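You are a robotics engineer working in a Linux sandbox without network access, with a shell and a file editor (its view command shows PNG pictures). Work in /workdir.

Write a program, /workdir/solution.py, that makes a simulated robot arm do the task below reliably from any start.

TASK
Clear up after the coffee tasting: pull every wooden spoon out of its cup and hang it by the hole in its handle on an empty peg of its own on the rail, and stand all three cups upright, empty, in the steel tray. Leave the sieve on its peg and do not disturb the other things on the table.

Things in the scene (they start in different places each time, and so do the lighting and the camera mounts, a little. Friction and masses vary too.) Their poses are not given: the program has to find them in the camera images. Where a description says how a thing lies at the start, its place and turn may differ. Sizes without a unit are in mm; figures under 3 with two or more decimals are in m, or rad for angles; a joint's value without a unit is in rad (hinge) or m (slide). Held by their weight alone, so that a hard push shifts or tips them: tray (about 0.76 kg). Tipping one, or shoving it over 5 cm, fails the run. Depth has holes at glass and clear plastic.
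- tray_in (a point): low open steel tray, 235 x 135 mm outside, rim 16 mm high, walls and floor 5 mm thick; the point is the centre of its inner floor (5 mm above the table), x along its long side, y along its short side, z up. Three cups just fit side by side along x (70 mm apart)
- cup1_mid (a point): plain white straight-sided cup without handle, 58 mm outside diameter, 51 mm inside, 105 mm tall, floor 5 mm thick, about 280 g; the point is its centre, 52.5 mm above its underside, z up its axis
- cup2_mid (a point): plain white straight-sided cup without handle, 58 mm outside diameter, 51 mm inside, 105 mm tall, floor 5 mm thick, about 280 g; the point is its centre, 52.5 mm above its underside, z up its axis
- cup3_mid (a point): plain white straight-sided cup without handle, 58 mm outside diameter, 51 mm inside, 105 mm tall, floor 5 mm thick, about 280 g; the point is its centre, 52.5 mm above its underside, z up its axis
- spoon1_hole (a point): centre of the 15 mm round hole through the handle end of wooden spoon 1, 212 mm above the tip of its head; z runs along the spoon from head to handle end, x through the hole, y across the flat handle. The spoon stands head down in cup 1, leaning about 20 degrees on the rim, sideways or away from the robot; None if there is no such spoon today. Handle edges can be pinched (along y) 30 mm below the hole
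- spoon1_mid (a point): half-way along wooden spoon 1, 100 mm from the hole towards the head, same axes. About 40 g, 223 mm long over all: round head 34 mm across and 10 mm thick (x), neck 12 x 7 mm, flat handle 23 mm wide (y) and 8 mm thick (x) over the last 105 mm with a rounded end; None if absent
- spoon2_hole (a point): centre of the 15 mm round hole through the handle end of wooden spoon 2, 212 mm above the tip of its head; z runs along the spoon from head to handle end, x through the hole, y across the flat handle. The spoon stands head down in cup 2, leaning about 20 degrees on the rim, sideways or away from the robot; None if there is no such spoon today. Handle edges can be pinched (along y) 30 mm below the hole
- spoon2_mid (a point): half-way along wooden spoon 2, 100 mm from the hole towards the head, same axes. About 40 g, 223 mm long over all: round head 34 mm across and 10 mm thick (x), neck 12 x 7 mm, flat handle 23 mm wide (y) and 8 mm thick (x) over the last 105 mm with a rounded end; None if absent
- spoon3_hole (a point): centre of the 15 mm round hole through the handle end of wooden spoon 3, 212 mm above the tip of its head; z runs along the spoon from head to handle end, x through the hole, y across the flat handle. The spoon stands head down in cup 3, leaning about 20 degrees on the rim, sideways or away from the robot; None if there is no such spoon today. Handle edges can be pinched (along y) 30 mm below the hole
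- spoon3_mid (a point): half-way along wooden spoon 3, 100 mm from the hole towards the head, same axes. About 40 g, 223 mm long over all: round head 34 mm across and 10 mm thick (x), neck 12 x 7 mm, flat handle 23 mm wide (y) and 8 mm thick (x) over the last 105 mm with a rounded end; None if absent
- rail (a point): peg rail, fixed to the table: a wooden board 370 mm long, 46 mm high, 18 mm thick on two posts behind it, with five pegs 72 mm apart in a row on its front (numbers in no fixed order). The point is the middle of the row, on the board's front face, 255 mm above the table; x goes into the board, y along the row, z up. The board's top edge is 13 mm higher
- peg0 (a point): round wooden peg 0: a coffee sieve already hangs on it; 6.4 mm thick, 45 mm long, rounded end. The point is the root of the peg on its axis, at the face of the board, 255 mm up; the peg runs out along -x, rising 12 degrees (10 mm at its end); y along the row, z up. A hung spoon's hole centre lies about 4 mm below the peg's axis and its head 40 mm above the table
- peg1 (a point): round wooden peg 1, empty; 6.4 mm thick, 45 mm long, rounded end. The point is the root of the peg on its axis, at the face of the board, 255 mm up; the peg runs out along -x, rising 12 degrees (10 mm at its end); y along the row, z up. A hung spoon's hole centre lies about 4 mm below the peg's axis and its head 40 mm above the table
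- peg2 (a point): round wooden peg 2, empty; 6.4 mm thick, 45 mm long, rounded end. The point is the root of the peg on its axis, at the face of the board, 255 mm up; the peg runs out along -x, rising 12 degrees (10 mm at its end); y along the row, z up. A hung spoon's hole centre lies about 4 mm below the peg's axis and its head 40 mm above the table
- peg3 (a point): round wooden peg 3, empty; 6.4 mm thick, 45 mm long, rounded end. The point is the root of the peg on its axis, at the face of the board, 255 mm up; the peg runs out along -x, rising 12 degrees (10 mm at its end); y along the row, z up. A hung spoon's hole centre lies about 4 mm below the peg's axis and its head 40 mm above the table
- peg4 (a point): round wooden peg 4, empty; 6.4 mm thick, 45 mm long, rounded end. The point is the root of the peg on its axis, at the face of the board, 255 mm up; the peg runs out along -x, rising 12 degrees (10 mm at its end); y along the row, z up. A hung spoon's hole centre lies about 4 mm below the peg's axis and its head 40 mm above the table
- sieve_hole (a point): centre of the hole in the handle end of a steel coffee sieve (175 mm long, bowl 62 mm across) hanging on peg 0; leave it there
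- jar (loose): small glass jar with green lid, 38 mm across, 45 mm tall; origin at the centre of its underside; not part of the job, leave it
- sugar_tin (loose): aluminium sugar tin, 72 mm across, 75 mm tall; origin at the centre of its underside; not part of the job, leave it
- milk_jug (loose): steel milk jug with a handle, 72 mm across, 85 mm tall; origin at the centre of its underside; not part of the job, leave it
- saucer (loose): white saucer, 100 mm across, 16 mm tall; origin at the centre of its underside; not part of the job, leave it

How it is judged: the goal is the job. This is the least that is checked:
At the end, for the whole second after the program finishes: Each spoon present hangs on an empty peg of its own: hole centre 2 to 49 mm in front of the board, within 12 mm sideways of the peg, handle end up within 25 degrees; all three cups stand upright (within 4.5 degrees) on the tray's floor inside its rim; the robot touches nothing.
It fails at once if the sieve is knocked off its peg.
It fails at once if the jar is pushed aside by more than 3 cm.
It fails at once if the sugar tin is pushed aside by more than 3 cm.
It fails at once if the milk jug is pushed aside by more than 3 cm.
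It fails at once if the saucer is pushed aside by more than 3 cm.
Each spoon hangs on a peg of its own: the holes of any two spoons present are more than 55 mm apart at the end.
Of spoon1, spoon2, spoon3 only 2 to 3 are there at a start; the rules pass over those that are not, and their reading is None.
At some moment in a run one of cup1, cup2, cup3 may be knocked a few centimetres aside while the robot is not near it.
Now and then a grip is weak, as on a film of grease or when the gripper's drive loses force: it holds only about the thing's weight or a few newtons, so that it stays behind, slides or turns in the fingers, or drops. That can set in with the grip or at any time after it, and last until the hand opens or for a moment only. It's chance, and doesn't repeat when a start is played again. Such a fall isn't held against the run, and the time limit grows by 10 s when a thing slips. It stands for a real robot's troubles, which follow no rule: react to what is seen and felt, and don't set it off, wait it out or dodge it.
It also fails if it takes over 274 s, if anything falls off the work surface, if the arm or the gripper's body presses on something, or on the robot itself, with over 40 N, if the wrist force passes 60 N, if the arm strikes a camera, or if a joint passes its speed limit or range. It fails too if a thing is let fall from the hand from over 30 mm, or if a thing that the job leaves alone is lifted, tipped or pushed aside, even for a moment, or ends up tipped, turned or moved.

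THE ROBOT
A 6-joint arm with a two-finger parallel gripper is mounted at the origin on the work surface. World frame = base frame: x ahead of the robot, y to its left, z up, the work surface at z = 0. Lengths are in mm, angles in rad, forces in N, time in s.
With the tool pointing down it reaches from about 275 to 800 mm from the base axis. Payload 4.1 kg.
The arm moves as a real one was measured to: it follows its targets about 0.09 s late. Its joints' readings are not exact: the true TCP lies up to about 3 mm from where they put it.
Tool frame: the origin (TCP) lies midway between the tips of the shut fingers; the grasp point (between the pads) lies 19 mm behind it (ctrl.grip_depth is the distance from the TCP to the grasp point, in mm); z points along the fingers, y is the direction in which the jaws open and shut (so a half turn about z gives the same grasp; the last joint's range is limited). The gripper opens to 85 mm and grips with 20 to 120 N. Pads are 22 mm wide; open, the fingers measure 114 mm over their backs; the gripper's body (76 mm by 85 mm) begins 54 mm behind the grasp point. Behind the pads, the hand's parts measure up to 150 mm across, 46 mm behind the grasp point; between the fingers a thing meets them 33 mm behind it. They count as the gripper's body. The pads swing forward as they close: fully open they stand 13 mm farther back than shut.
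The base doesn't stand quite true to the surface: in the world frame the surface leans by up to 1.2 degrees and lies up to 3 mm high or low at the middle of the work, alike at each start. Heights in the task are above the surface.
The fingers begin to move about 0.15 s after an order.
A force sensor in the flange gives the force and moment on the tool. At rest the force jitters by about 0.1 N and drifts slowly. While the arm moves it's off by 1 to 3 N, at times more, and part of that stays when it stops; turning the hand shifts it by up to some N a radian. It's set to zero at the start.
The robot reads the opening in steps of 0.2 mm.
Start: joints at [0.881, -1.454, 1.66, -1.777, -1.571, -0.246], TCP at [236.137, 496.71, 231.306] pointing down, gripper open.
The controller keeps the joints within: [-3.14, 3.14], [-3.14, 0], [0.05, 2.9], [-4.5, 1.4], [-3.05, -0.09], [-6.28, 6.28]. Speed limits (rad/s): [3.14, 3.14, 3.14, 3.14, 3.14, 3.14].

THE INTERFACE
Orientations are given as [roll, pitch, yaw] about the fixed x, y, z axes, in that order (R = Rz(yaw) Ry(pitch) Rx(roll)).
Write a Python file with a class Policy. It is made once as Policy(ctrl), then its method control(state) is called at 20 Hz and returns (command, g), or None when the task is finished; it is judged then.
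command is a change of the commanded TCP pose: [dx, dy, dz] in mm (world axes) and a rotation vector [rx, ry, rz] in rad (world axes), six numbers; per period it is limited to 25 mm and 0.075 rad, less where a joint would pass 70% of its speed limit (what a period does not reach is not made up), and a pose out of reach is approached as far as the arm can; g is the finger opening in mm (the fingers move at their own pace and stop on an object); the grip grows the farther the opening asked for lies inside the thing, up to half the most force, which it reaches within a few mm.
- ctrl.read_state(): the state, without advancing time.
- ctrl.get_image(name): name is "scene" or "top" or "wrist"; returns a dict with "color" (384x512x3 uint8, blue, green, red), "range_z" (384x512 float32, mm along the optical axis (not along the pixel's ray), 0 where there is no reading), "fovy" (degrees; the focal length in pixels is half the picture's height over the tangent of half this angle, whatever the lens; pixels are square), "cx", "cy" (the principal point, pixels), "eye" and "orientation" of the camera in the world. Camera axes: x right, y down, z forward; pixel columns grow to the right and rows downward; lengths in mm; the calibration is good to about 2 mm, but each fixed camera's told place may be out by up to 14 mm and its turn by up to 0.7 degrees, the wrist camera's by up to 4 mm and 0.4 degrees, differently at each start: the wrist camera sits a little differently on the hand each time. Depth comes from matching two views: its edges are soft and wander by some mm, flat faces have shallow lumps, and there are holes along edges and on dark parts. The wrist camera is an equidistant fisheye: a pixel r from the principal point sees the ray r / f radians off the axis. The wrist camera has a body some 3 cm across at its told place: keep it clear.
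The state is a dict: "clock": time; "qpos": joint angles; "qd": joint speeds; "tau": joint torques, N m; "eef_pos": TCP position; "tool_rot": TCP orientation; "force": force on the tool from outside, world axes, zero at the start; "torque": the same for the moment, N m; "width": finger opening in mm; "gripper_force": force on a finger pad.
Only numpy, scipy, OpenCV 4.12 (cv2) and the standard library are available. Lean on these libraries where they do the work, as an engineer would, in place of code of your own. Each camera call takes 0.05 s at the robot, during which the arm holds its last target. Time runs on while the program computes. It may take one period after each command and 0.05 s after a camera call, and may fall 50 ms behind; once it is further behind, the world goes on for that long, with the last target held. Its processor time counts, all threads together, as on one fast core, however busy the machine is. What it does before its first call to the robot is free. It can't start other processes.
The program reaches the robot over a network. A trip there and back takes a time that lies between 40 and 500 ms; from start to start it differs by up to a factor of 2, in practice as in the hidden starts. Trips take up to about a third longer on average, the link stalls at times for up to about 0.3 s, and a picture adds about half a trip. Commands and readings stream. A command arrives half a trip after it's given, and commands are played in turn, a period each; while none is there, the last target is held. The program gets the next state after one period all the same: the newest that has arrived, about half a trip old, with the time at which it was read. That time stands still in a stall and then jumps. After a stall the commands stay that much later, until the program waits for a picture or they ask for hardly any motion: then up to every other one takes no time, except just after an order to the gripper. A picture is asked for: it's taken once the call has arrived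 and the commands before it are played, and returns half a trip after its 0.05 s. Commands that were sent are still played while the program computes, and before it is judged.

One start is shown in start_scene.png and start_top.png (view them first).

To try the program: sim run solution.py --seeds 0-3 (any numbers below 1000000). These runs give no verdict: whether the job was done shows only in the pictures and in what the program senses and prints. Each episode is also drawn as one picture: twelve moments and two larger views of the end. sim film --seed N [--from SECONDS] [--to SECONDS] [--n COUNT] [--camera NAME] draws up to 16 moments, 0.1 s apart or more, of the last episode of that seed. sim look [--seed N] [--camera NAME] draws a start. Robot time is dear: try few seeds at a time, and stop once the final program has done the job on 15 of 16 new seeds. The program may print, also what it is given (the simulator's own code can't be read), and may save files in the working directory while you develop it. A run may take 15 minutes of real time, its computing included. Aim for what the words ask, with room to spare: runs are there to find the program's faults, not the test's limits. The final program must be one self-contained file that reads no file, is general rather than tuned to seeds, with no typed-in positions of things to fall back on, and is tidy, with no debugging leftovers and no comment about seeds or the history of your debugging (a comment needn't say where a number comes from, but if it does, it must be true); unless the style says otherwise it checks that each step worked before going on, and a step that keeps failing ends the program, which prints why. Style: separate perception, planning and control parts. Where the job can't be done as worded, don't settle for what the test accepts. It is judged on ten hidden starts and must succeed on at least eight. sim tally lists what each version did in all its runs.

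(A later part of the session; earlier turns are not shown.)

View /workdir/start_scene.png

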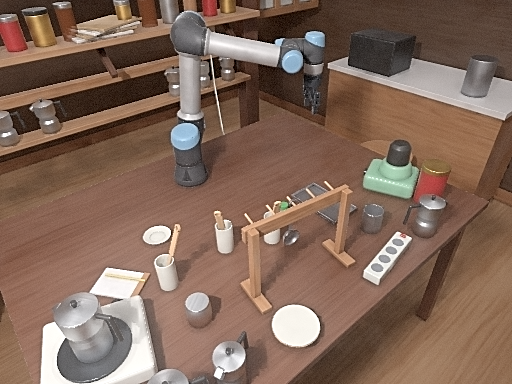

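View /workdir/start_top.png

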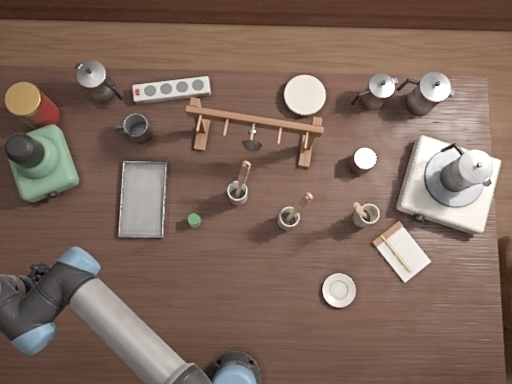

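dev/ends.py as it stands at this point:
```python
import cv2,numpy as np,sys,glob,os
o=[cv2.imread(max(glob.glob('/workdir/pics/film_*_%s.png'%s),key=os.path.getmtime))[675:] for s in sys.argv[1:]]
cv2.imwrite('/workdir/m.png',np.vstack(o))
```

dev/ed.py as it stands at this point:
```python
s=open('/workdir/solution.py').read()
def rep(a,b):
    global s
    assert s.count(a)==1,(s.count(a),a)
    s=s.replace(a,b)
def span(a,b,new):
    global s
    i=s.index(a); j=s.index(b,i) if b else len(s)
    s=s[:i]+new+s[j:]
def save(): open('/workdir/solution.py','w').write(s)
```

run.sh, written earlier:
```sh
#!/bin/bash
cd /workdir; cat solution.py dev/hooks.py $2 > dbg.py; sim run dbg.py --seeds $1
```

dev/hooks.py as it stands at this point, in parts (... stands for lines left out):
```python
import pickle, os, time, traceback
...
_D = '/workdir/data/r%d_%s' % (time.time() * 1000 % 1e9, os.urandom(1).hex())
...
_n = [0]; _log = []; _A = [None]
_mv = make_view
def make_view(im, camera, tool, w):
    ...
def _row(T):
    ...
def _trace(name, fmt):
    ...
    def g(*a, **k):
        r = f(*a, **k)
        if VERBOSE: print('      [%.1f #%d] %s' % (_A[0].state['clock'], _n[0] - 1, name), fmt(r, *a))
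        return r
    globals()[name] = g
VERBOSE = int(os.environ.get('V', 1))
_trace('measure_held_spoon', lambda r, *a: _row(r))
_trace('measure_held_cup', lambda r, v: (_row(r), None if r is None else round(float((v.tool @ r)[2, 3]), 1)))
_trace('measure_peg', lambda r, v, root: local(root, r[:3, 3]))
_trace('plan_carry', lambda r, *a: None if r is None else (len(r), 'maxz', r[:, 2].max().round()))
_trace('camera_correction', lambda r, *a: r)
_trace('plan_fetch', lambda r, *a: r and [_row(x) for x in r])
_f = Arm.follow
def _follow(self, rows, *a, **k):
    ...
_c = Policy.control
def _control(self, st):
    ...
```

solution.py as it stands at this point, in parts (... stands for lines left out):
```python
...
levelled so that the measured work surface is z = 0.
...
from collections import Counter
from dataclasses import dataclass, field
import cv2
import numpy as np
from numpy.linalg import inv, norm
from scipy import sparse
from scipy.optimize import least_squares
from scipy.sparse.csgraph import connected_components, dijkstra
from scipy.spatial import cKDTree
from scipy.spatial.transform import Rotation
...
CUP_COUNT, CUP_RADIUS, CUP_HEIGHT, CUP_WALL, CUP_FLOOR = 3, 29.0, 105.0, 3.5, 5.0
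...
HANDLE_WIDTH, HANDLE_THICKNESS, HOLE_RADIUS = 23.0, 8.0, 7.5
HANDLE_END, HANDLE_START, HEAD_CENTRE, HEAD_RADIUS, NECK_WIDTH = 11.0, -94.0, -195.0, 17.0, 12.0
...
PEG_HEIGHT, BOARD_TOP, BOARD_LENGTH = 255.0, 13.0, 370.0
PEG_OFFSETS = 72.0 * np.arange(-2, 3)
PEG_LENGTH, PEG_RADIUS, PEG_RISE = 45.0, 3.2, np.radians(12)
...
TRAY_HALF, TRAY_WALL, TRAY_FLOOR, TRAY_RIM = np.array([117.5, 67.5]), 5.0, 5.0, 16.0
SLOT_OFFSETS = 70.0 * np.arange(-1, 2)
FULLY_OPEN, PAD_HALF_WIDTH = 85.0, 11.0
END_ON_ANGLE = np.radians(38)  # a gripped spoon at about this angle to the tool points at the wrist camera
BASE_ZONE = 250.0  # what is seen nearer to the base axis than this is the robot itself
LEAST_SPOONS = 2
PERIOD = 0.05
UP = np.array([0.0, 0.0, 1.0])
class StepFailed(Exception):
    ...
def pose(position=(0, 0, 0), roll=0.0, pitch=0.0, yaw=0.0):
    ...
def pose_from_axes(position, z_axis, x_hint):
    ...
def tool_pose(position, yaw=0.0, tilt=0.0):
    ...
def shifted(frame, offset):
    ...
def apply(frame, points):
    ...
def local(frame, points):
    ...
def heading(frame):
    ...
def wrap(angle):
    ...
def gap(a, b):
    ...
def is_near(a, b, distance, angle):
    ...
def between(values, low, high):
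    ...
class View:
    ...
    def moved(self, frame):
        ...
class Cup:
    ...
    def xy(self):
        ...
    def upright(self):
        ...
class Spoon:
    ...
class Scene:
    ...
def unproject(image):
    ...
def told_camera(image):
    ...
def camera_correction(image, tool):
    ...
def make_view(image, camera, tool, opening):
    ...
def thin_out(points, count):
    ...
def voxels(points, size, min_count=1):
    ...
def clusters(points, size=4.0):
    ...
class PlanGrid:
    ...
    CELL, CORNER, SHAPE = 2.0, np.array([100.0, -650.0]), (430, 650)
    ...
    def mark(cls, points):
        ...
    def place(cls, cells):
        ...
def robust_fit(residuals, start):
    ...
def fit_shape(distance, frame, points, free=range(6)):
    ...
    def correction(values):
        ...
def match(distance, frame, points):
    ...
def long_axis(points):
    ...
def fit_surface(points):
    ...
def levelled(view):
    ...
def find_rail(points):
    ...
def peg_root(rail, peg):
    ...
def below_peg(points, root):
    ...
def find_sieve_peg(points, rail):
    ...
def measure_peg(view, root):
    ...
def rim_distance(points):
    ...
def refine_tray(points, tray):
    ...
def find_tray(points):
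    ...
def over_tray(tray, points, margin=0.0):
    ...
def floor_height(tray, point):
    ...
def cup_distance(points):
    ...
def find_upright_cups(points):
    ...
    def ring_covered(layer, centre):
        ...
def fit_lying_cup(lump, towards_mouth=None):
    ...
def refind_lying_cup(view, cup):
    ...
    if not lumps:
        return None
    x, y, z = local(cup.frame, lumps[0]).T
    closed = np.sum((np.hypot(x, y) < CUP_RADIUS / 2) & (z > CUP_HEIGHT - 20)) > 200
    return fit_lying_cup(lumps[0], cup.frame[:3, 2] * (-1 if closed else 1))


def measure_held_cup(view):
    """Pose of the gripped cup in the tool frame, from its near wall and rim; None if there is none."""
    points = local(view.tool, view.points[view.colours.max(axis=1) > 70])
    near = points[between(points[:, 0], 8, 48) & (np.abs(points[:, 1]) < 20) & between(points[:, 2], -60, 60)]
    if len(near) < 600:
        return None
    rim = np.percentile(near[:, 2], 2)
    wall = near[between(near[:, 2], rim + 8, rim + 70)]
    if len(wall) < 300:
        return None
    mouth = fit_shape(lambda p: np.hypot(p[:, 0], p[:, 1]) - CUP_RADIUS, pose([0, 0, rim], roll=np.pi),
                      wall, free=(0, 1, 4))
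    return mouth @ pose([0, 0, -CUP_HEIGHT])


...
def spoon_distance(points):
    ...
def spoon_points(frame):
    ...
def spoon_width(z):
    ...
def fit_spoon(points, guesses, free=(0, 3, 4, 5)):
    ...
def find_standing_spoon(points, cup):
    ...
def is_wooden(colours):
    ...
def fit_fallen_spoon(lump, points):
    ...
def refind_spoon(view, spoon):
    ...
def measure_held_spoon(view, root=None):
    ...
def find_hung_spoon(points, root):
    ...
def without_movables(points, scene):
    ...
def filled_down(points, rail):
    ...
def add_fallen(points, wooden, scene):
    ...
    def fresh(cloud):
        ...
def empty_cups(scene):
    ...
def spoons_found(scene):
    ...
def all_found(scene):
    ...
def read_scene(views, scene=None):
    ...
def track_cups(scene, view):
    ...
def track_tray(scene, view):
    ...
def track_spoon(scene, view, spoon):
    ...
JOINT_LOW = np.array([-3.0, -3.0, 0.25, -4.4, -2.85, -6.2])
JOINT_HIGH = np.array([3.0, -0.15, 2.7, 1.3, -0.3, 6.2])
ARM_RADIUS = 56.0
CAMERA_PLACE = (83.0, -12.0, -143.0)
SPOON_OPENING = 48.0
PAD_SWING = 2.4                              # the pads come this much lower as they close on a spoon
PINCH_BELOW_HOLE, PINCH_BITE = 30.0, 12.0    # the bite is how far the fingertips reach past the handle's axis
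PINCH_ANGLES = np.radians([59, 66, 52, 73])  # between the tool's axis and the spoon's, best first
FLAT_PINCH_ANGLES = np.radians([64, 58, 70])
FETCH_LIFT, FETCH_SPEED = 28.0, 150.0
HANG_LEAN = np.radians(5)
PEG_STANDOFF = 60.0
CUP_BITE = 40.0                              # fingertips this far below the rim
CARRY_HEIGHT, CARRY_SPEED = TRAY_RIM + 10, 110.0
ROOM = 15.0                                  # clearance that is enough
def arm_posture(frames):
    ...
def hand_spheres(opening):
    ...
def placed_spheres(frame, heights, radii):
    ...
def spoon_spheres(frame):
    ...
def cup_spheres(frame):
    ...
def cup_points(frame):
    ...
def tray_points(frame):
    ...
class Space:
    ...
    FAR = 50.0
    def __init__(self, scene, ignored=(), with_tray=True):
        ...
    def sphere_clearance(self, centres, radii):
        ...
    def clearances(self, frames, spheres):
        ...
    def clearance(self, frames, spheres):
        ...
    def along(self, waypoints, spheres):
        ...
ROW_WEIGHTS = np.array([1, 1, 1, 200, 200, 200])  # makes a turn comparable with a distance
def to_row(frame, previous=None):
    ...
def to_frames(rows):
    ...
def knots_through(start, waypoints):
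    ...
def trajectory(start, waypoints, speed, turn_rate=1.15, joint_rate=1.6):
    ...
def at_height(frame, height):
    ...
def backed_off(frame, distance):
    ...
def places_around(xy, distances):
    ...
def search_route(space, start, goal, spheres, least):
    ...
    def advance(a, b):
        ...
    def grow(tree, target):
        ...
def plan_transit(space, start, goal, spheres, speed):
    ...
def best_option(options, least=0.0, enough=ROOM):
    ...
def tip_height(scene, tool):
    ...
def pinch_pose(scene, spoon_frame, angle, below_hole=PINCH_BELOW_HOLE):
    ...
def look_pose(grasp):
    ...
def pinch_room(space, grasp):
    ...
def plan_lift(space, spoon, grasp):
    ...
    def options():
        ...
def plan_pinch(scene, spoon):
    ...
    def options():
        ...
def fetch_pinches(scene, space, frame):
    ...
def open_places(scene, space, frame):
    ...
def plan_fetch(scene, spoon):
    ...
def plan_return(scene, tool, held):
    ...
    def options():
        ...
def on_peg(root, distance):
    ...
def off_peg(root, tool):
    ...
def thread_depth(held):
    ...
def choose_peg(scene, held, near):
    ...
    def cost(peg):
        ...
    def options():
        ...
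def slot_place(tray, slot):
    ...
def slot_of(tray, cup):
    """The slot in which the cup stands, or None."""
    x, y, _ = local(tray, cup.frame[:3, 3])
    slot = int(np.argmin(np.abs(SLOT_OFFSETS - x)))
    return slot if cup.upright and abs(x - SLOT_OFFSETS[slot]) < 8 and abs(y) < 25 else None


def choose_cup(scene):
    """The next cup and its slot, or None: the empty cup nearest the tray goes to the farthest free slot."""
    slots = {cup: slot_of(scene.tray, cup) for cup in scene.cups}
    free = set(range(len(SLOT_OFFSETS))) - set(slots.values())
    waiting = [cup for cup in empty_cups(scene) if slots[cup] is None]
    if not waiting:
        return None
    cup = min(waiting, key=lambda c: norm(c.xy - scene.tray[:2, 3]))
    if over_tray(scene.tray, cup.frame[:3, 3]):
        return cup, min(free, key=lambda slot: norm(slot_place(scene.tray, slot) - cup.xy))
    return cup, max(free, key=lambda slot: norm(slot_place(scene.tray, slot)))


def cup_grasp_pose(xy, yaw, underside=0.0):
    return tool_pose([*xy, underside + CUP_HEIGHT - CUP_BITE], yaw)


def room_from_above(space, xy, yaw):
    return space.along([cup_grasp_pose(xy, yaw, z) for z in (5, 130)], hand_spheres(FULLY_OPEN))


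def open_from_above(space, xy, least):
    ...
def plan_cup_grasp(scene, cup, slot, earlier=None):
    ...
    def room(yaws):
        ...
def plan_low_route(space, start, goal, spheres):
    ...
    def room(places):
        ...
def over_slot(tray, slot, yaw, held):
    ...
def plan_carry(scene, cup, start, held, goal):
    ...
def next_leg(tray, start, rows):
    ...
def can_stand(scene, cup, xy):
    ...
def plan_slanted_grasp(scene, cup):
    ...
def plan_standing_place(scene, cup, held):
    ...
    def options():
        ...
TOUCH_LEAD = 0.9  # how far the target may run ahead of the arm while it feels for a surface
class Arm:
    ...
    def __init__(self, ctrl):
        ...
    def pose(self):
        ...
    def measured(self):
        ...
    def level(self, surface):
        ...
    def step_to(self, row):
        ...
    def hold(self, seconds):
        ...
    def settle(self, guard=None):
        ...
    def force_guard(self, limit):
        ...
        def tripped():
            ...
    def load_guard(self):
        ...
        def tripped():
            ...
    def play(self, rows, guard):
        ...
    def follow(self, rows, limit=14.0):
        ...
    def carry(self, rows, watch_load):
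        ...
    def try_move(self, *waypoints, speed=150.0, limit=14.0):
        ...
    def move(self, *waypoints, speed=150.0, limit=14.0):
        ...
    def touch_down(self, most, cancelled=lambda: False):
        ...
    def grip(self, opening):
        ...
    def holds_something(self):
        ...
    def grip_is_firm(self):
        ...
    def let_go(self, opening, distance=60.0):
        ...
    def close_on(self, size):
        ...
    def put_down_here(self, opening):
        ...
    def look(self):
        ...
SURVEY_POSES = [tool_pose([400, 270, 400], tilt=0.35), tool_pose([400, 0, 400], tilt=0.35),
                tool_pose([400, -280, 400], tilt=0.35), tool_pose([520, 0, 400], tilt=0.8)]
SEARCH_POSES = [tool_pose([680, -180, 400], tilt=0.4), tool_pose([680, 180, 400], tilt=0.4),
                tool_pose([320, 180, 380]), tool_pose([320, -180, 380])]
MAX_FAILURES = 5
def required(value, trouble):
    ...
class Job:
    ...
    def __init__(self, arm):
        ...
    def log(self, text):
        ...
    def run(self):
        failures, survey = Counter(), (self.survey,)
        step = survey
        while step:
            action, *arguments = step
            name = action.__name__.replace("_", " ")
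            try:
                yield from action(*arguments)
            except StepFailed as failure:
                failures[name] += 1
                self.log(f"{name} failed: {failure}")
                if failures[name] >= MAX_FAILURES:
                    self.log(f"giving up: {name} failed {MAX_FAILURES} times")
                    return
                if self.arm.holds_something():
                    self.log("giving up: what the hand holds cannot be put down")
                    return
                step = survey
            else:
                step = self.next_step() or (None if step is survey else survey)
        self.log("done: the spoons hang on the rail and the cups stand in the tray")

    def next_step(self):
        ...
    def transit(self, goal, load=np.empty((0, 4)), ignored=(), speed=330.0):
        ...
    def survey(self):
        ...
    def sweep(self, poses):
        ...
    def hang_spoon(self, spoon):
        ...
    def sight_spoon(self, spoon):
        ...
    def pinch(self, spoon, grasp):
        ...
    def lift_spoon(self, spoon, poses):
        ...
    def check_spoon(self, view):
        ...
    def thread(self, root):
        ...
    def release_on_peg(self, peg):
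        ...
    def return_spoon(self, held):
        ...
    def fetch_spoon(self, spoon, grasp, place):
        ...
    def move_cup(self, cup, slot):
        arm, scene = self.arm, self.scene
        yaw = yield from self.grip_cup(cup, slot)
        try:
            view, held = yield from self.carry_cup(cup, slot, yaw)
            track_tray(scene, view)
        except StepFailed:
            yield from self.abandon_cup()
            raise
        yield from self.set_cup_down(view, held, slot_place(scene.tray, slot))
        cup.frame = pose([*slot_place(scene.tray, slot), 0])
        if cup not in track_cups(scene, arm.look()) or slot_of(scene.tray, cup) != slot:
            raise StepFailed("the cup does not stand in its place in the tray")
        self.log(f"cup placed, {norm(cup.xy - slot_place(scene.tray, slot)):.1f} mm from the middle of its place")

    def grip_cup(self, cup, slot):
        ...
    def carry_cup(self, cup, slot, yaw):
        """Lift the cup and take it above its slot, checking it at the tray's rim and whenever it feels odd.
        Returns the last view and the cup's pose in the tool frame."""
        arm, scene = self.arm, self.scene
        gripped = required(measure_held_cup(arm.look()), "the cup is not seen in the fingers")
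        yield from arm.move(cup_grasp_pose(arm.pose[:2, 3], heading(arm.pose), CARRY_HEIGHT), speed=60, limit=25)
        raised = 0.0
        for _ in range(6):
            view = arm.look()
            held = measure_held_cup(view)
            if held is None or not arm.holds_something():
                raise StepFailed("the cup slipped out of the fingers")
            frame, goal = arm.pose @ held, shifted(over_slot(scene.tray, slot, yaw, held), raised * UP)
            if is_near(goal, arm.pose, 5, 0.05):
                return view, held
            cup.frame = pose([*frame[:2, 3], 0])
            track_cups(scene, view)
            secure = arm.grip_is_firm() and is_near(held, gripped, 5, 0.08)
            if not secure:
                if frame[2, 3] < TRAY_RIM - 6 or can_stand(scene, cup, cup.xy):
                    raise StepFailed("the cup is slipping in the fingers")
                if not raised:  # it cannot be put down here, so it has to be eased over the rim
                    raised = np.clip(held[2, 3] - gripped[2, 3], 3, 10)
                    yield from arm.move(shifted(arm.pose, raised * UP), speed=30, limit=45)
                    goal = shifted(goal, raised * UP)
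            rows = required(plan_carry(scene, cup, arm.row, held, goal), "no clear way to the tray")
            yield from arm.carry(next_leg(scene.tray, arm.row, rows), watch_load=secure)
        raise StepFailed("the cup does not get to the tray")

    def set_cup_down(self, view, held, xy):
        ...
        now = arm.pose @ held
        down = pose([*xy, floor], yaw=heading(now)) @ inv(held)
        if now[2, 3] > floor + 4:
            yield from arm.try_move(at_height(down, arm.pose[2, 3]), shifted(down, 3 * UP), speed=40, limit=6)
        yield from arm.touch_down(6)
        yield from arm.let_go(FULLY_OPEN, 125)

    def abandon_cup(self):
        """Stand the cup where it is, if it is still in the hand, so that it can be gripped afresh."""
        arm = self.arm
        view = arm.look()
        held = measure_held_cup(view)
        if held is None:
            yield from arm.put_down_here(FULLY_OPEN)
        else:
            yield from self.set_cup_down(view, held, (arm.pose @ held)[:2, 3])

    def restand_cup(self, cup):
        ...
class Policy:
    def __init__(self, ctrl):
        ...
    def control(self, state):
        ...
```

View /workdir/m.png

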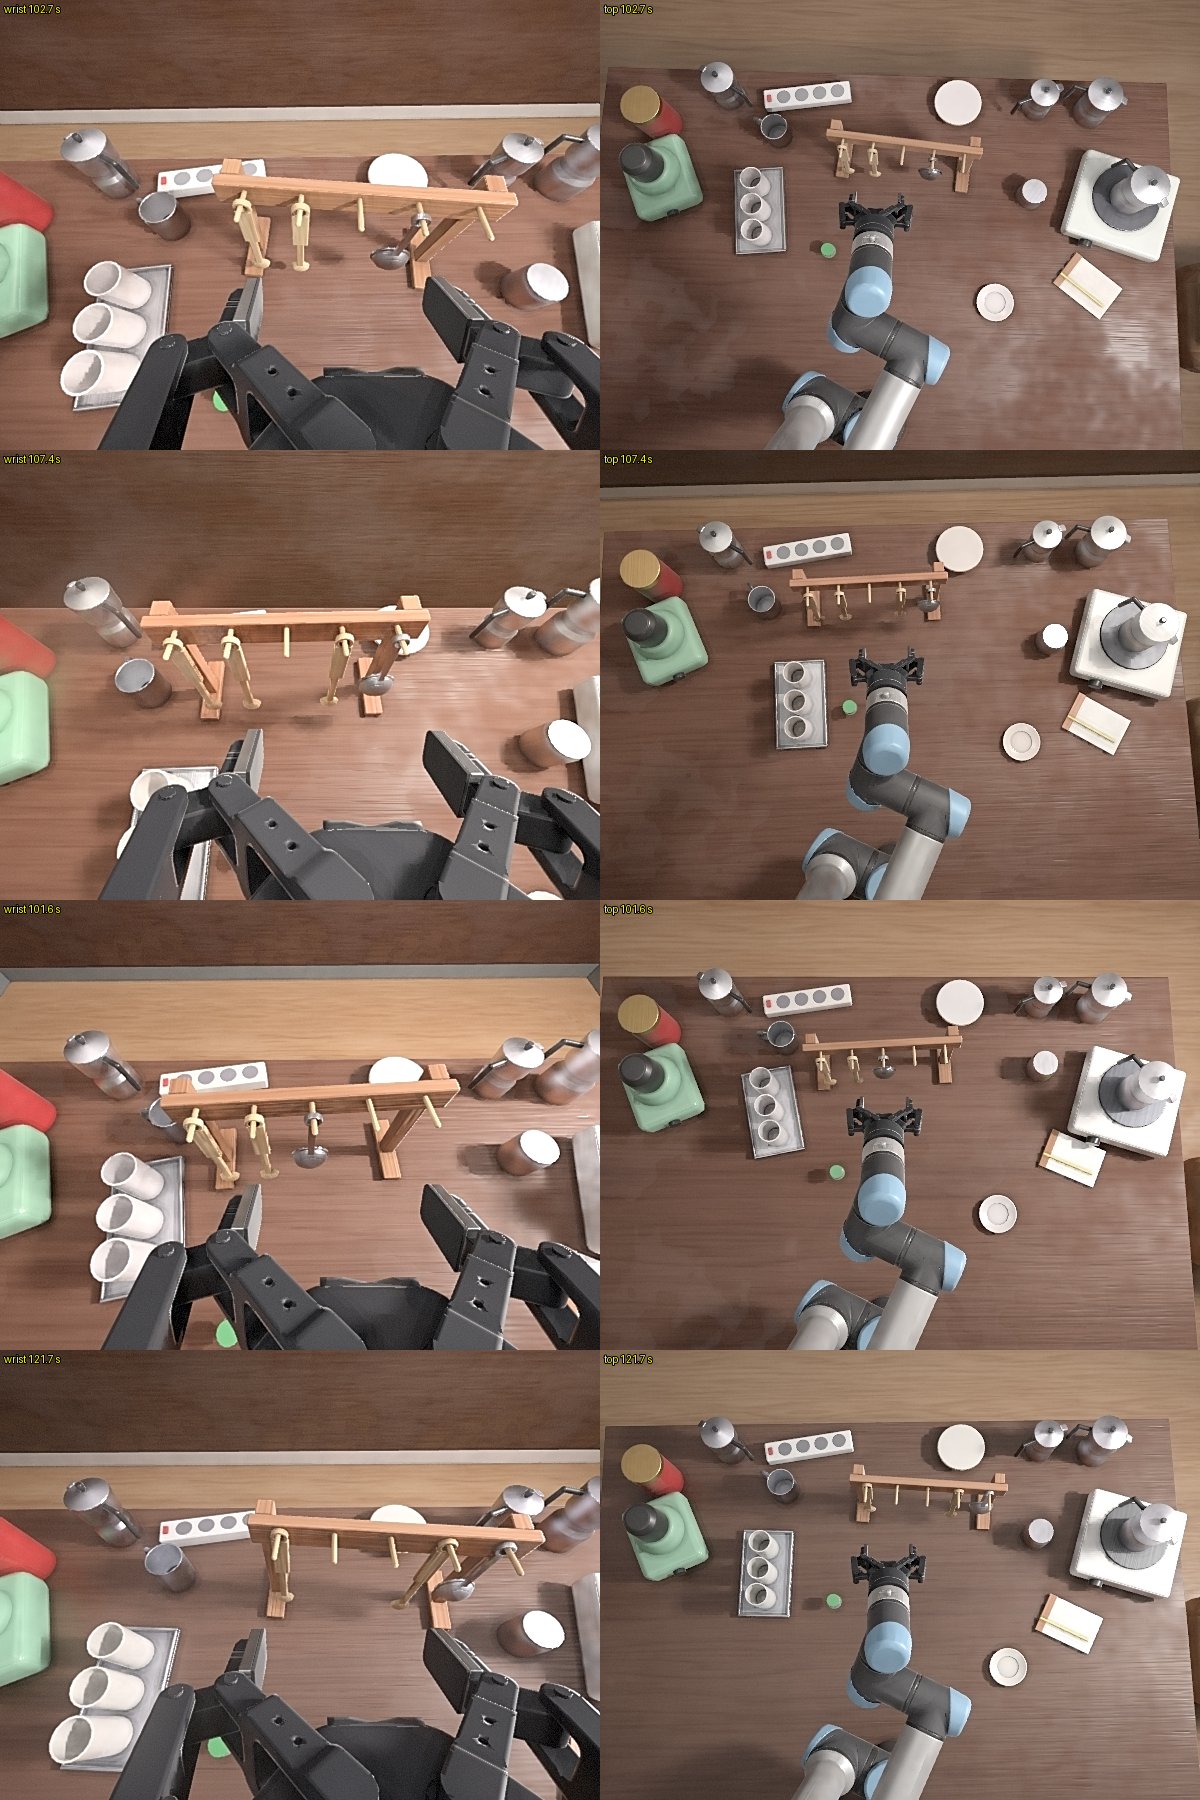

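```bash
cd /workdir && sim run solution.py --seeds 204-207 && python3 dev/ends.py 204 205 206 207
```

View /workdir/m.png

```text
seed 204: ran (112.46 s, 1.72 s of it while the program computed)
  peaks (forces smoothed over 0.04 s; joint_speed as a share of its limit): {'wrist_N': 9.86, 'joint_speed': 0.52}
  printed:
       7.8 s  survey: 0 of 3 cups in the tray, 0 of 3 spoons hung, 0 things fallen
      21.4 s  spoon hung, 8 mm in front of the board
      36.1 s  spoon hung, 13 mm in front of the board
      49.0 s  spoon hung, 17 mm in front of the board
      66.2 s  cup placed, 2.2 mm from the middle of its place
      85.8 s  cup placed, 1.3 mm from the middle of its place
     103.6 s  cup placed, 1.2 mm from the middle of its place
     110.8 s  survey: 3 of 3 cups in the tray, 3 of 3 spoons hung, 0 things fallen
     110.8 s  done: the spoons hang on the rail and the cups stand in the tray
seed 205: ran (133.57 s, 1.93 s of it while the program computed)
  peaks (forces smoothed over 0.04 s; joint_speed as a share of its limit): {'wrist_N': 8.56, 'joint_speed': 0.51}
  printed:
       7.7 s  survey: 0 of 3 cups in the tray, 0 of 2 spoons hung, 0 things fallen
      20.7 s  spoon hung, 7 mm in front of the board
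      23.0 s  hang spoon failed: the spoon is no longer where it was
      31.3 s  survey: 0 of 3 cups in the tray, 1 of 2 spoons hung, 0 things fallen
      45.2 s  spoon hung, 7 mm in front of the board
      63.7 s  cup placed, 1.4 mm from the middle of its place
      74.9 s  move cup failed: the cup is slipping in the fingers
      83.6 s  survey: 1 of 3 cups in the tray, 2 of 2 spoons hung, 0 things fallen
     103.9 s  cup placed, 2.4 mm from the middle of its place
     125.1 s  cup placed, 1.2 mm from the middle of its place
     131.9 s  survey: 3 of 3 cups in the tray, 2 of 2 spoons hung, 0 things fallen
     131.9 s  done: the spoons hang on the rail and the cups stand in the tray
seed 206: ran (160.12 s, 2.44 s of it while the program computed)
  peaks (forces smoothed over 0.04 s; joint_speed as a share of its limit): {'wrist_N': 10.54, 'joint_speed': 0.52}
  printed:
       7.9 s  survey: 0 of 3 cups in the tray, 0 of 2 spoons hung, 0 things fallen
      22.3 s  spoon hung, 25 mm in front of the board
      34.8 s  spoon hung, 24 mm in front of the board
      54.5 s  move cup failed: the cup does not stand in its place in the tray
      61.9 s  survey: 1 of 3 cups in the tray, 2 of 2 spoons hung, 0 things fallen
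      81.5 s  cup placed, 0.8 mm from the middle of its place
      92.9 s  move cup failed: the cup is slipping in the fingers
     100.1 s  survey: 1 of 3 cups in the tray, 2 of 2 spoons hung, 0 things fallen
     110.3 s  move cup failed: the cup is slipping in the fingers
     117.8 s  survey: 1 of 3 cups in the tray, 2 of 2 spoons hung, 0 things fallen
     129.8 s  cup placed, 1.9 mm from the middle of its place
     151.1 s  cup placed, 1.7 mm from the middle of its place
     158.4 s  survey: 3 of 3 cups in the tray, 2 of 2 spoons hung, 0 things fallen
     158.4 s  done: the spoons hang on the rail and the cups stand in the tray
seed 207: ran (132.82 s, 2.42 s of it while the program computed)
  peaks (forces smoothed over 0.04 s; joint_speed as a share of its limit): {'wrist_N': 10.69, 'joint_speed': 0.5}
  printed:
       7.6 s  survey: 0 of 3 cups in the tray, 0 of 3 spoons hung, 0 things fallen
      20.2 s  spoon hung, 27 mm in front of the board
      32.2 s  hang spoon failed: the grip on the spoon is weak
      39.6 s  survey: 0 of 3 cups in the tray, 1 of 3 spoons hung, 0 things fallen
      51.1 s  spoon hung, 27 mm in front of the board
      63.0 s  spoon hung, 27 mm in front of the board
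      82.8 s  cup placed, 1.7 mm from the middle of its place
     103.7 s  cup placed, 1.5 mm from the middle of its place
     124.1 s  cup placed, 1.4 mm from the middle of its place
     131.1 s  survey: 3 of 3 cups in the tray, 3 of 3 spoons hung, 0 things fallen
     131.1 s  done: the spoons hang on the rail and the cups stand in the tray
seed 204 drawn, picture: /workdir/pics/film_50_204.png
seed 205 drawn, picture: /workdir/pics/film_50_205.png
seed 206 drawn, picture: /workdir/pics/film_50_206.png
seed 207 drawn, picture: /workdir/pics/film_50_207.png
4 run
```

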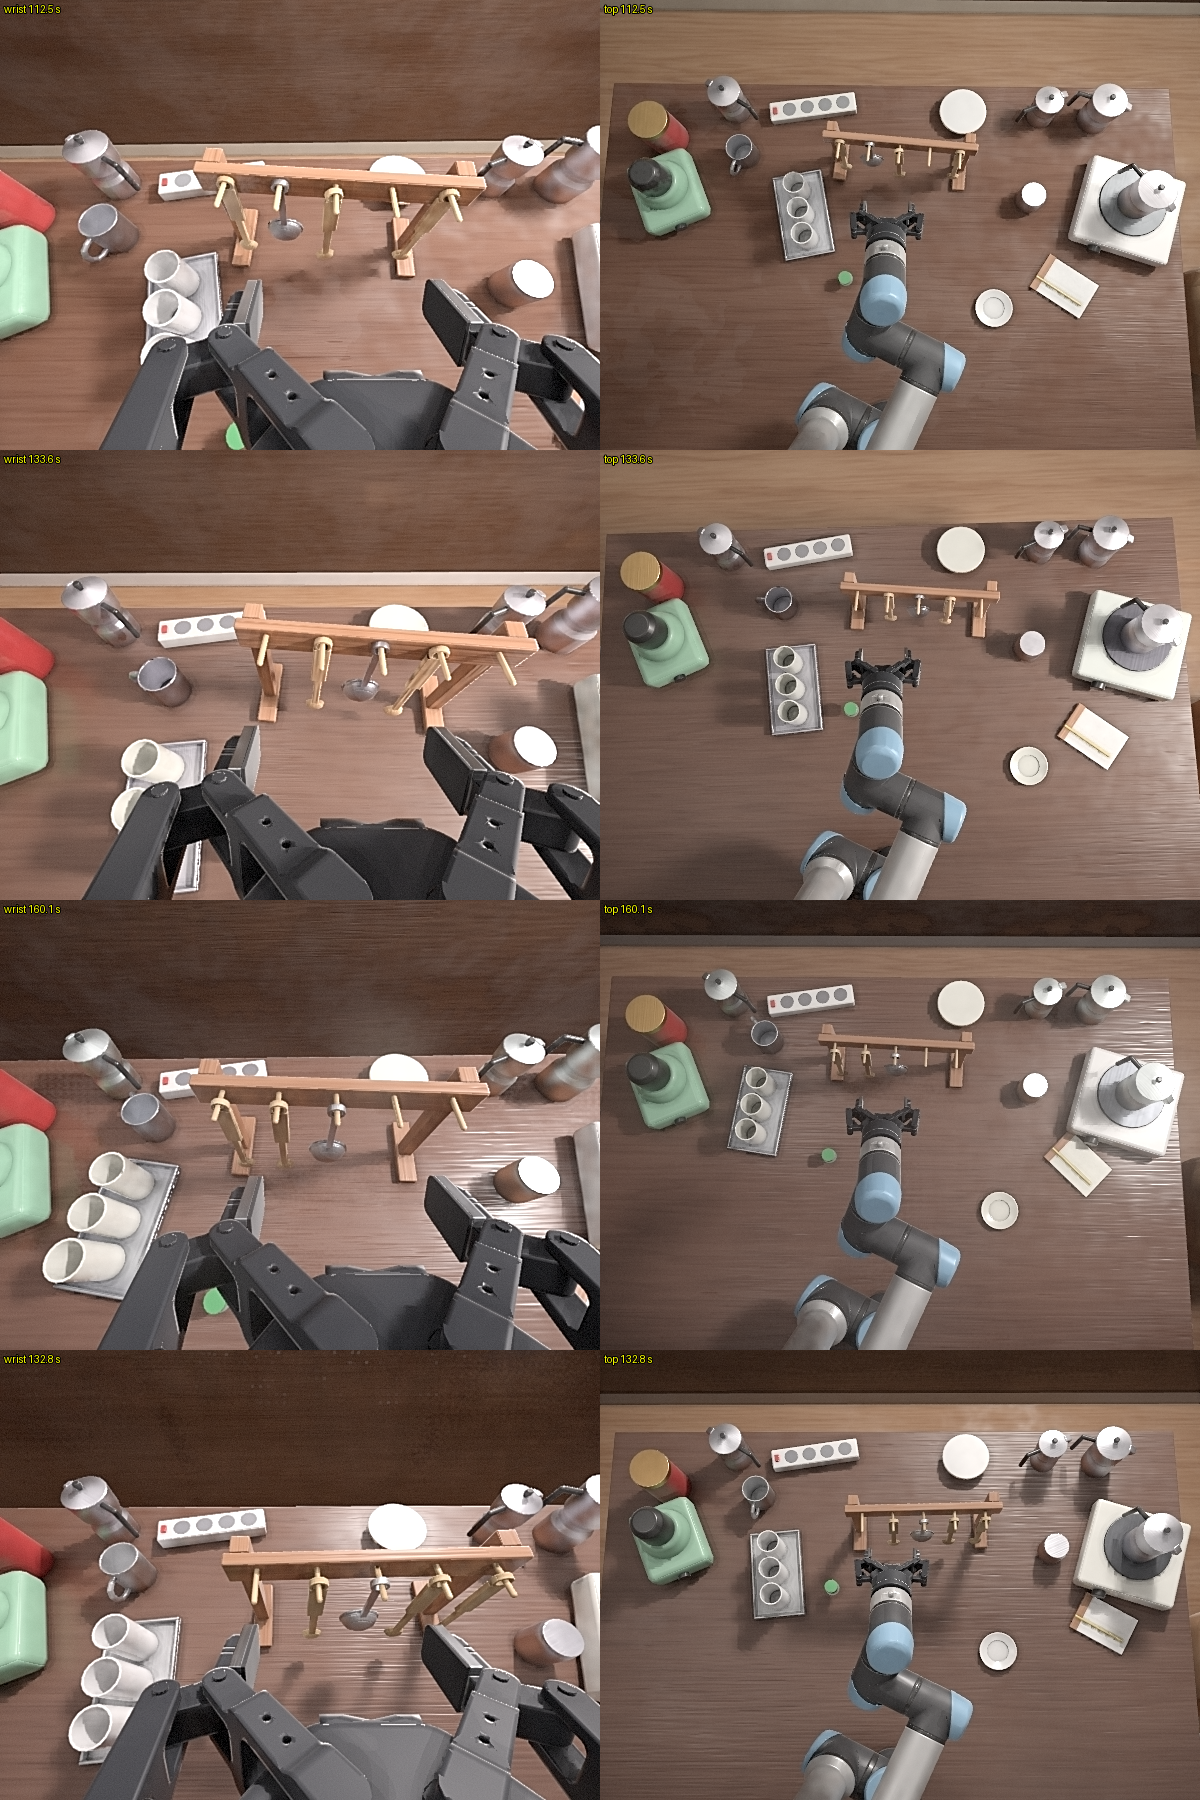

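```bash
cd /workdir && sim film --seed 206 --from 46 --to 132 --n 16 --camera wrist; sim tally | tail -2
```

```text
picture: /workdir/pics/part_3_206.png
version 15, dbg.py: 1 runs, on seeds 106; peak wrist force 12 N, highest fall 0 mm, largest shift of a thing to be left alone 0 mm
version 16, solution.py as it stands: 9 runs, on seeds 106,200-207; peak wrist force 11 N, highest fall 0 mm, largest shift of a thing to be left alone 2 mm
```

View /workdir/pics/part_3_206.png

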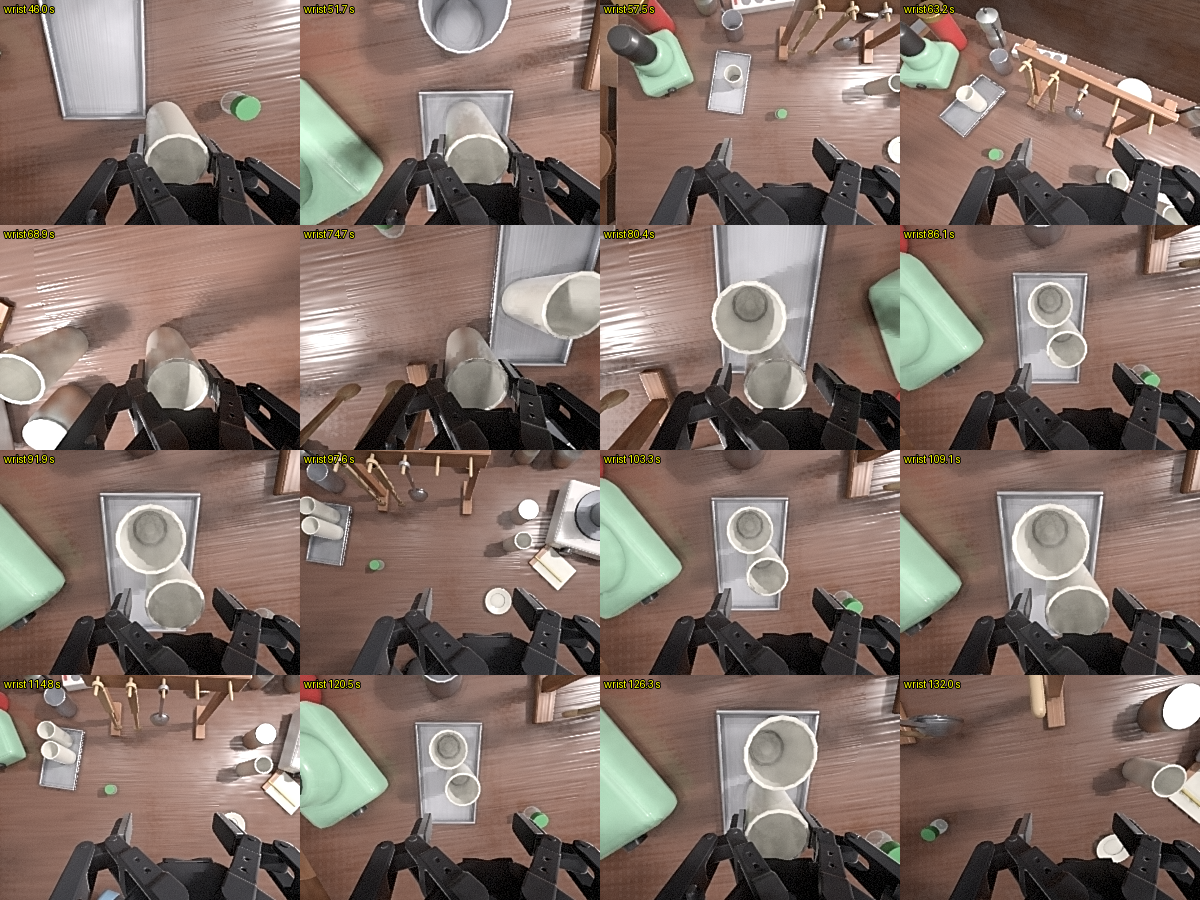

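```bash
cd /workdir && sim film --seed 206 --from 49 --to 55.5 --n 16 --camera wrist; sim film --seed 206 --from 85.5 --to 93 --n 16 --camera wrist
```

```text
picture: /workdir/pics/part_4_206.png
picture: /workdir/pics/part_5_206.png
```

View /workdir/pics/part_4_206.png

View /workdir/pics/part_5_206.png

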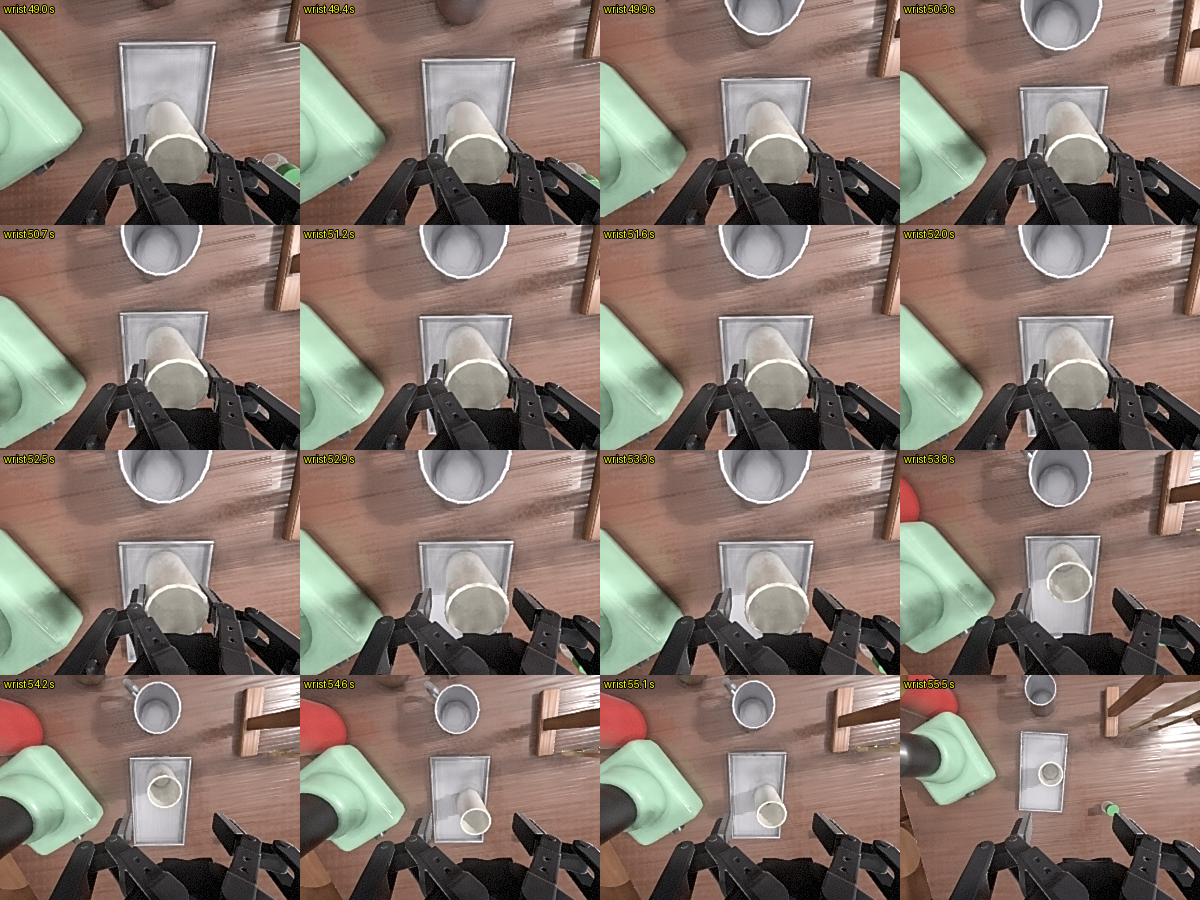

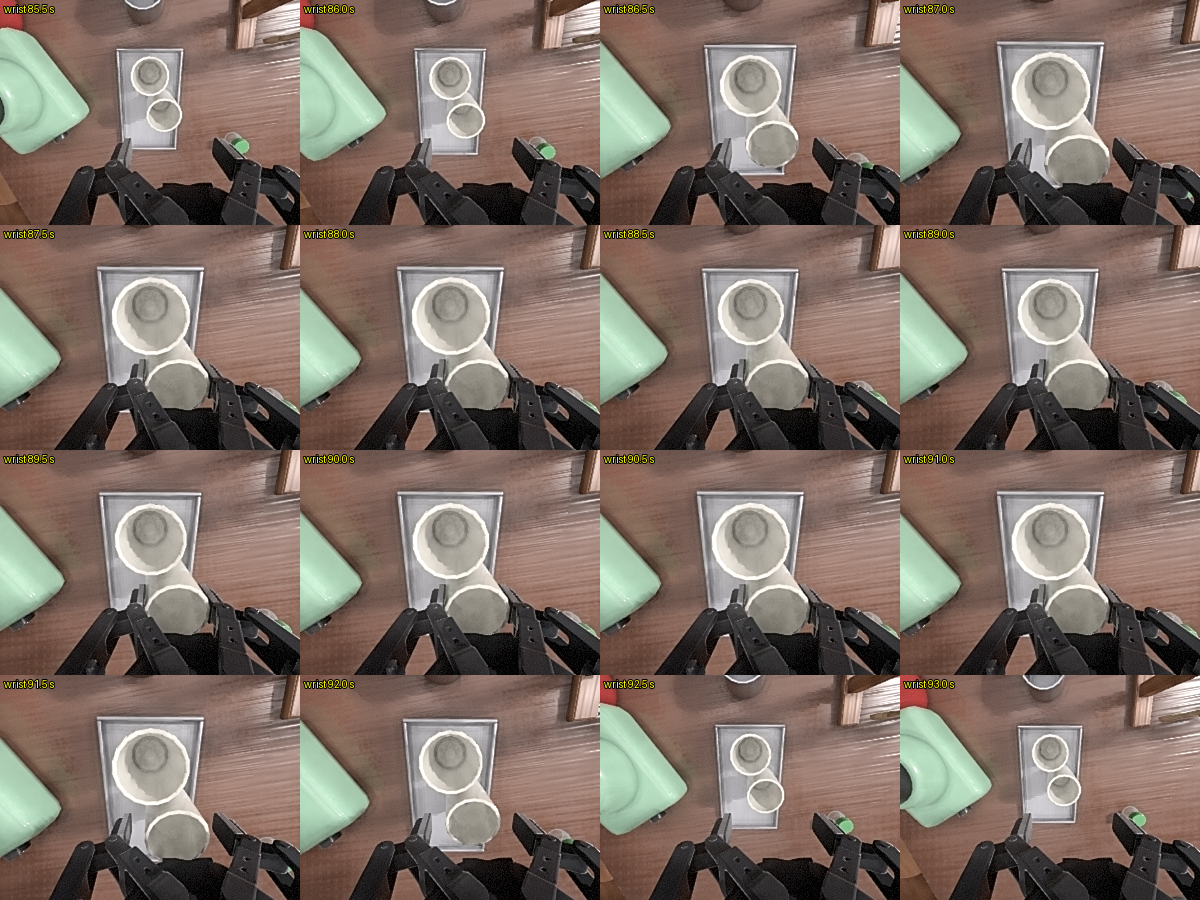

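```bash
cd /workdir/dev && cp ../solution.py old_solution.py && cat > e_d.py <<'EOF'
from ed import *
rep('''def measure_held_cup(view):
    """Pose of the gripped cup in the tool frame, from its near wall and rim; None if there is none."""
    points = local(view.tool, view.points[view.colours.max(axis=1) > 70])
''','''def measure_held_cup(view, scene, cup):
    """Pose of the gripped cup in the tool frame, from its near wall and rim; None if there is none."""
    points = view.points[view.colours.max(axis=1) > 70]
    for other in scene.cups:
        if other is not cup and other.upright:
            points = points[norm(points[:, :2] - other.xy, axis=1) > CUP_RADIUS + 1]
    points = local(view.tool, points)
''')
span('def choose_cup(','def cup_grasp_pose(','''def choose_cup(scene):
    """The next cup and its slot, or None. The empty cup nearest the tray goes to the farthest free
    slot; one that stands astray in the tray goes to the nearest slot that no other cup blocks."""
    slots = {cup: slot_of(scene.tray, cup) for cup in scene.cups}
    free = set(range(len(SLOT_OFFSETS))) - set(slots.values())

    def rank(choice):
        cup, place = choice[0], slot_place(scene.tray, choice[1])
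        blocked = any(norm(other.xy - place) < 2 * CUP_RADIUS + 3 for other in scene.cups if other is not cup)
        astray = over_tray(scene.tray, cup.frame[:3, 3])
        return blocked, norm(cup.xy - scene.tray[:2, 3]), norm(place - cup.xy) if astray else -norm(place)

    choices = [(cup, slot) for cup in empty_cups(scene) if slots[cup] is None for slot in free]
    return min(choices, key=rank, default=None)


''')
rep('required(measure_held_cup(arm.look()), "the cup is not seen','required(measure_held_cup(arm.look(), scene, cup), "the cup is not seen')
rep('''            held = measure_held_cup(view)
            if held is None or not''','''            held = measure_held_cup(view, scene, cup)
            if held is None or not''')
rep('yield from self.abandon_cup()','yield from self.abandon_cup(cup)')
rep('def abandon_cup(self):','def abandon_cup(self, cup):')
rep('''        held = measure_held_cup(view)
        if held is None:
''','''        held = measure_held_cup(view, self.scene, cup)
        if held is None:
''')
rep('''f"giving up: {name} failed {MAX_FAILURES} times"''','''f"giving up: {name} failed {MAX_FAILURES} times running"''')
rep('''            else:
                step = self.next_step()''','''            else:
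                failures[name] = 0
                step = self.next_step()''')
save()
EOF
python3 e_d.py && sed -i "s/_trace('measure_held_cup', lambda r, v:/_trace('measure_held_cup', lambda r, v, *a:/" hooks.py && cd .. && bash dev/run.sh 206 dev/inj4.py
```

```text
seed 206: ran (127.18 s, 2.32 s of it while the program computed)
  peaks (forces smoothed over 0.04 s; joint_speed as a share of its limit): {'wrist_N': 10.52, 'joint_speed': 0.53}
  printed:
    rec /workdir/data/r225012901_75
          [2.8 #-1] camera_correction [-2.  -1.8  0. ]
          [7.9 #3] refine_tray [555.9 352.1   0.    0.    0.   -8.8]
       7.9 s  survey: 0 of 3 cups in the tray, 0 of 2 spoons hung, 0 things fallen
          [10.6 #4] track_cups [(array([  57.3, -556.1]), True), (array([  60.2, -705.5]), False), (array([ -42.2, -440.2]), False)]
          [15.0 #5] measure_held_spoon [ 25.5  -0.5 -27.4 180.  -58.8   0. ]
          [18.1 #6] measure_held_spoon [ 25.5  -0.4 -27.4 180.  -58.6   0. ]
          [18.1 #6] measure_peg [ 1.   0.6 -0.1]
          [19.9 #7] measure_held_spoon [ 25.7  -0.2 -27.4 180.  -58.7   0. ]
      22.4 s  spoon hung, 24 mm in front of the board
          [24.2 #9] track_cups [(array([  57.3, -556.1]), False), (array([  60.2, -705.5]), False), (array([ -42.2, -440.2]), False)]
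          [28.7 #10] measure_held_spoon [ 25.7  -0.5 -27.4 180.  -58.8   0. ]
          [31.0 #11] measure_held_spoon [ 25.5  -0.2 -27.3 180.  -58.6   0. ]
          [31.0 #11] measure_peg [1.7 0.7 0.2]
          [32.8 #12] measure_held_spoon [ 25.6  -0.4 -27.3 180.  -58.6   0. ]
      35.3 s  spoon hung, 24 mm in front of the board
          [37.0 #14] track_cups [(array([  60.1, -549.1]), True), (array([  60.2, -705.5]), False), (array([ -40.1, -441.7]), True)]
          [39.4 #15] measure_held_cup (array([ -1.3,  -0.1,  65.5, 180. ,   0.1,   0. ]), -0.5)
          [40.5 #16] measure_held_cup (array([ -1.8,  -0.2,  66.4, 180. ,   0.1,   0. ]), 24.6)
          [40.5 #16] track_cups [(array([  60.1, -549.1]), False), (array([  60.2, -705.5]), False), (array([ -41.9, -441.5]), False)]
          [40.5 #16] plan_carry (130, 'maxz', np.float64(91.0))
          [45.3 #17] measure_held_cup (array([ -2.1,  -0.2,  66.5, 180. ,  -0. ,   0. ]), 24.5)
          [45.3 #17] track_cups [(array([  60.1, -549.1]), False), (array([  60.2, -705.5]), False), (array([-121.9, -107.1]), False)]
          [45.3 #17] plan_carry (54, 'maxz', np.float64(91.0))
          [50.5 #18] measure_held_cup (array([ -1.9,  -0. ,  66.7, 180. ,   0.1,   0. ]), 24.3)
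          [50.5 #18] refine_tray [559.4 351.7   0.    0.    0.   -7.8]
          [54.8 #19] track_cups [(array([  46.9, -550.1]), False), (array([  44.2, -706.6]), False), (array([  7.4, -22.6]), True)]
      54.8 s  move cup failed: the cup does not stand in its place in the tray
          [62.3 #23] refine_tray [555.8 352.7   0.    0.    0.   -8.4]
      62.3 s  survey: 0 of 3 cups in the tray, 2 of 2 spoons hung, 0 things fallen
          [64.6 #24] track_cups [(array([  55.9, -706.2]), False), (array([  54.7, -554.3]), False), (array([ 11. , -22.2]), True)]
          [66.9 #25] measure_held_cup (array([ -1.6,  -0.3,  64.2, 180. ,  -0.1,   0. ]), 5.8)
          [67.9 #26] measure_held_cup (array([ -2.1,   0.1,  65.1, 180. ,  -0.1,   0. ]), 25.9)
          [67.9 #26] track_cups [(array([  55.9, -706.2]), False), (array([  54.7, -554.3]), False), (array([  8.9, -22.2]), False)]
          [67.9 #26] plan_carry (14, 'maxz', np.float64(91.0))
          [69.1 #27] measure_held_cup (array([ -2.3,  -0.1,  65.1, 180. ,  -0.2,   0. ]), 25.9)
          [69.1 #27] refine_tray [557.6 353.7   0.    0.    0.   -8. ]
          [73.4 #28] track_cups [(array([  50. , -707.8]), False), (array([  49.8, -555.9]), False), (array([ 2.1, -0.3]), True)]
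      73.4 s  cup placed, 2.2 mm from the middle of its place
          [77.8 #29] track_cups [(array([  49.4, -707.2]), True), (array([  47.9, -554.7]), True), (array([ 2.1, -0.3]), False)]
          [80.2 #30] measure_held_cup (array([ -2.5,  -0.4,  66.1, 180. ,  -0.1,   0. ]), -1.1)
          [81.3 #31] measure_held_cup (array([ -1.9,   0. ,  66.8, 180. ,  -0.1,   0. ]), 24.2)
          [81.3 #31] track_cups [(array([  49. , -707.8]), True), (array([  49.8, -554.7]), False), (array([ 2.1, -0.3]), False)]
          [81.3 #31] plan_carry (116, 'maxz', np.float64(91.0))
          [86.8 #32] measure_held_cup (array([ -1.8,  -0.3,  67. , 180. ,  -0.1,   0. ]), 24.0)
          [86.8 #32] track_cups [(array([  49. , -707.8]), False), (array([  86.2, -108.6]), False), (array([ 2.1, -0.3]), False)]
          [86.8 #32] plan_carry (31, 'maxz', np.float64(91.0))
          [89.7 #33] measure_held_cup (array([ -1.5,  -0.1,  67. , 180. ,   0.2,   0. ]), 24.0)
          [89.7 #33] refine_tray [556.4 353.    0.    0.    0.   -8. ]
          [93.8 #34] track_cups [(array([  49.8, -706.9]), False), (array([68.2, -0.5]), True), (array([ 0.8, -1.8]), True)]
      93.8 s  cup placed, 1.8 mm from the middle of its place
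          [98.5 #35] track_cups [(array([  50.6, -708.3]), True), (array([68.2, -0.5]), False), (array([ 0.8, -1.8]), False)]
          [100.9 #36] measure_held_cup (array([ -1.5,   0. ,  66.3, 180. ,   0.2,   0. ]), -1.3)
          [101.9 #37] measure_held_cup (array([ -2. ,  -0.3,  66.9, 180. ,  -0.1,   0. ]), 24.1)
          [101.9 #37] track_cups [(array([  48.5, -708. ]), False), (array([68.2, -0.5]), False), (array([ 0.8, -1.8]), False)]
          [101.9 #37] plan_carry (165, 'maxz', np.float64(91.0))
          [109.7 #38] measure_held_cup (array([ -2.1,  -0.1,  66.8, 180. ,  -0. ,   0. ]), 24.2)
          [109.7 #38] track_cups [(array([-117. , -106.6]), False), (array([68.2, -0.5]), False), (array([ 0.8, -1.8]), False)]
          [109.7 #38] plan_carry (35, 'maxz', np.float64(91.0))
          [112.8 #39] measure_held_cup (array([ -2. ,  -0. ,  66.9, 180. ,  -0. ,   0. ]), 24.1)
          [112.8 #39] refine_tray [561.4 354.3   0.    0.    0.   -8.2]
          [117.9 #40] track_cups [(array([-68. ,  -0.4]), True), (array([68.2, -0.5]), False), (array([-2.5,  0.7]), True)]
     117.9 s  cup placed, 2.1 mm from the middle of its place
          [125.4 #44] refine_tray [556.3 353.    0.    0.    0.   -8.6]
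     125.4 s  survey: 3 of 3 cups in the tray, 2 of 2 spoons hung, 0 things fallen
     125.4 s  done: the spoons hang on the rail and the cups stand in the tray
seed 206 drawn, picture: /workdir/pics/film_51_206.png
1 run
```

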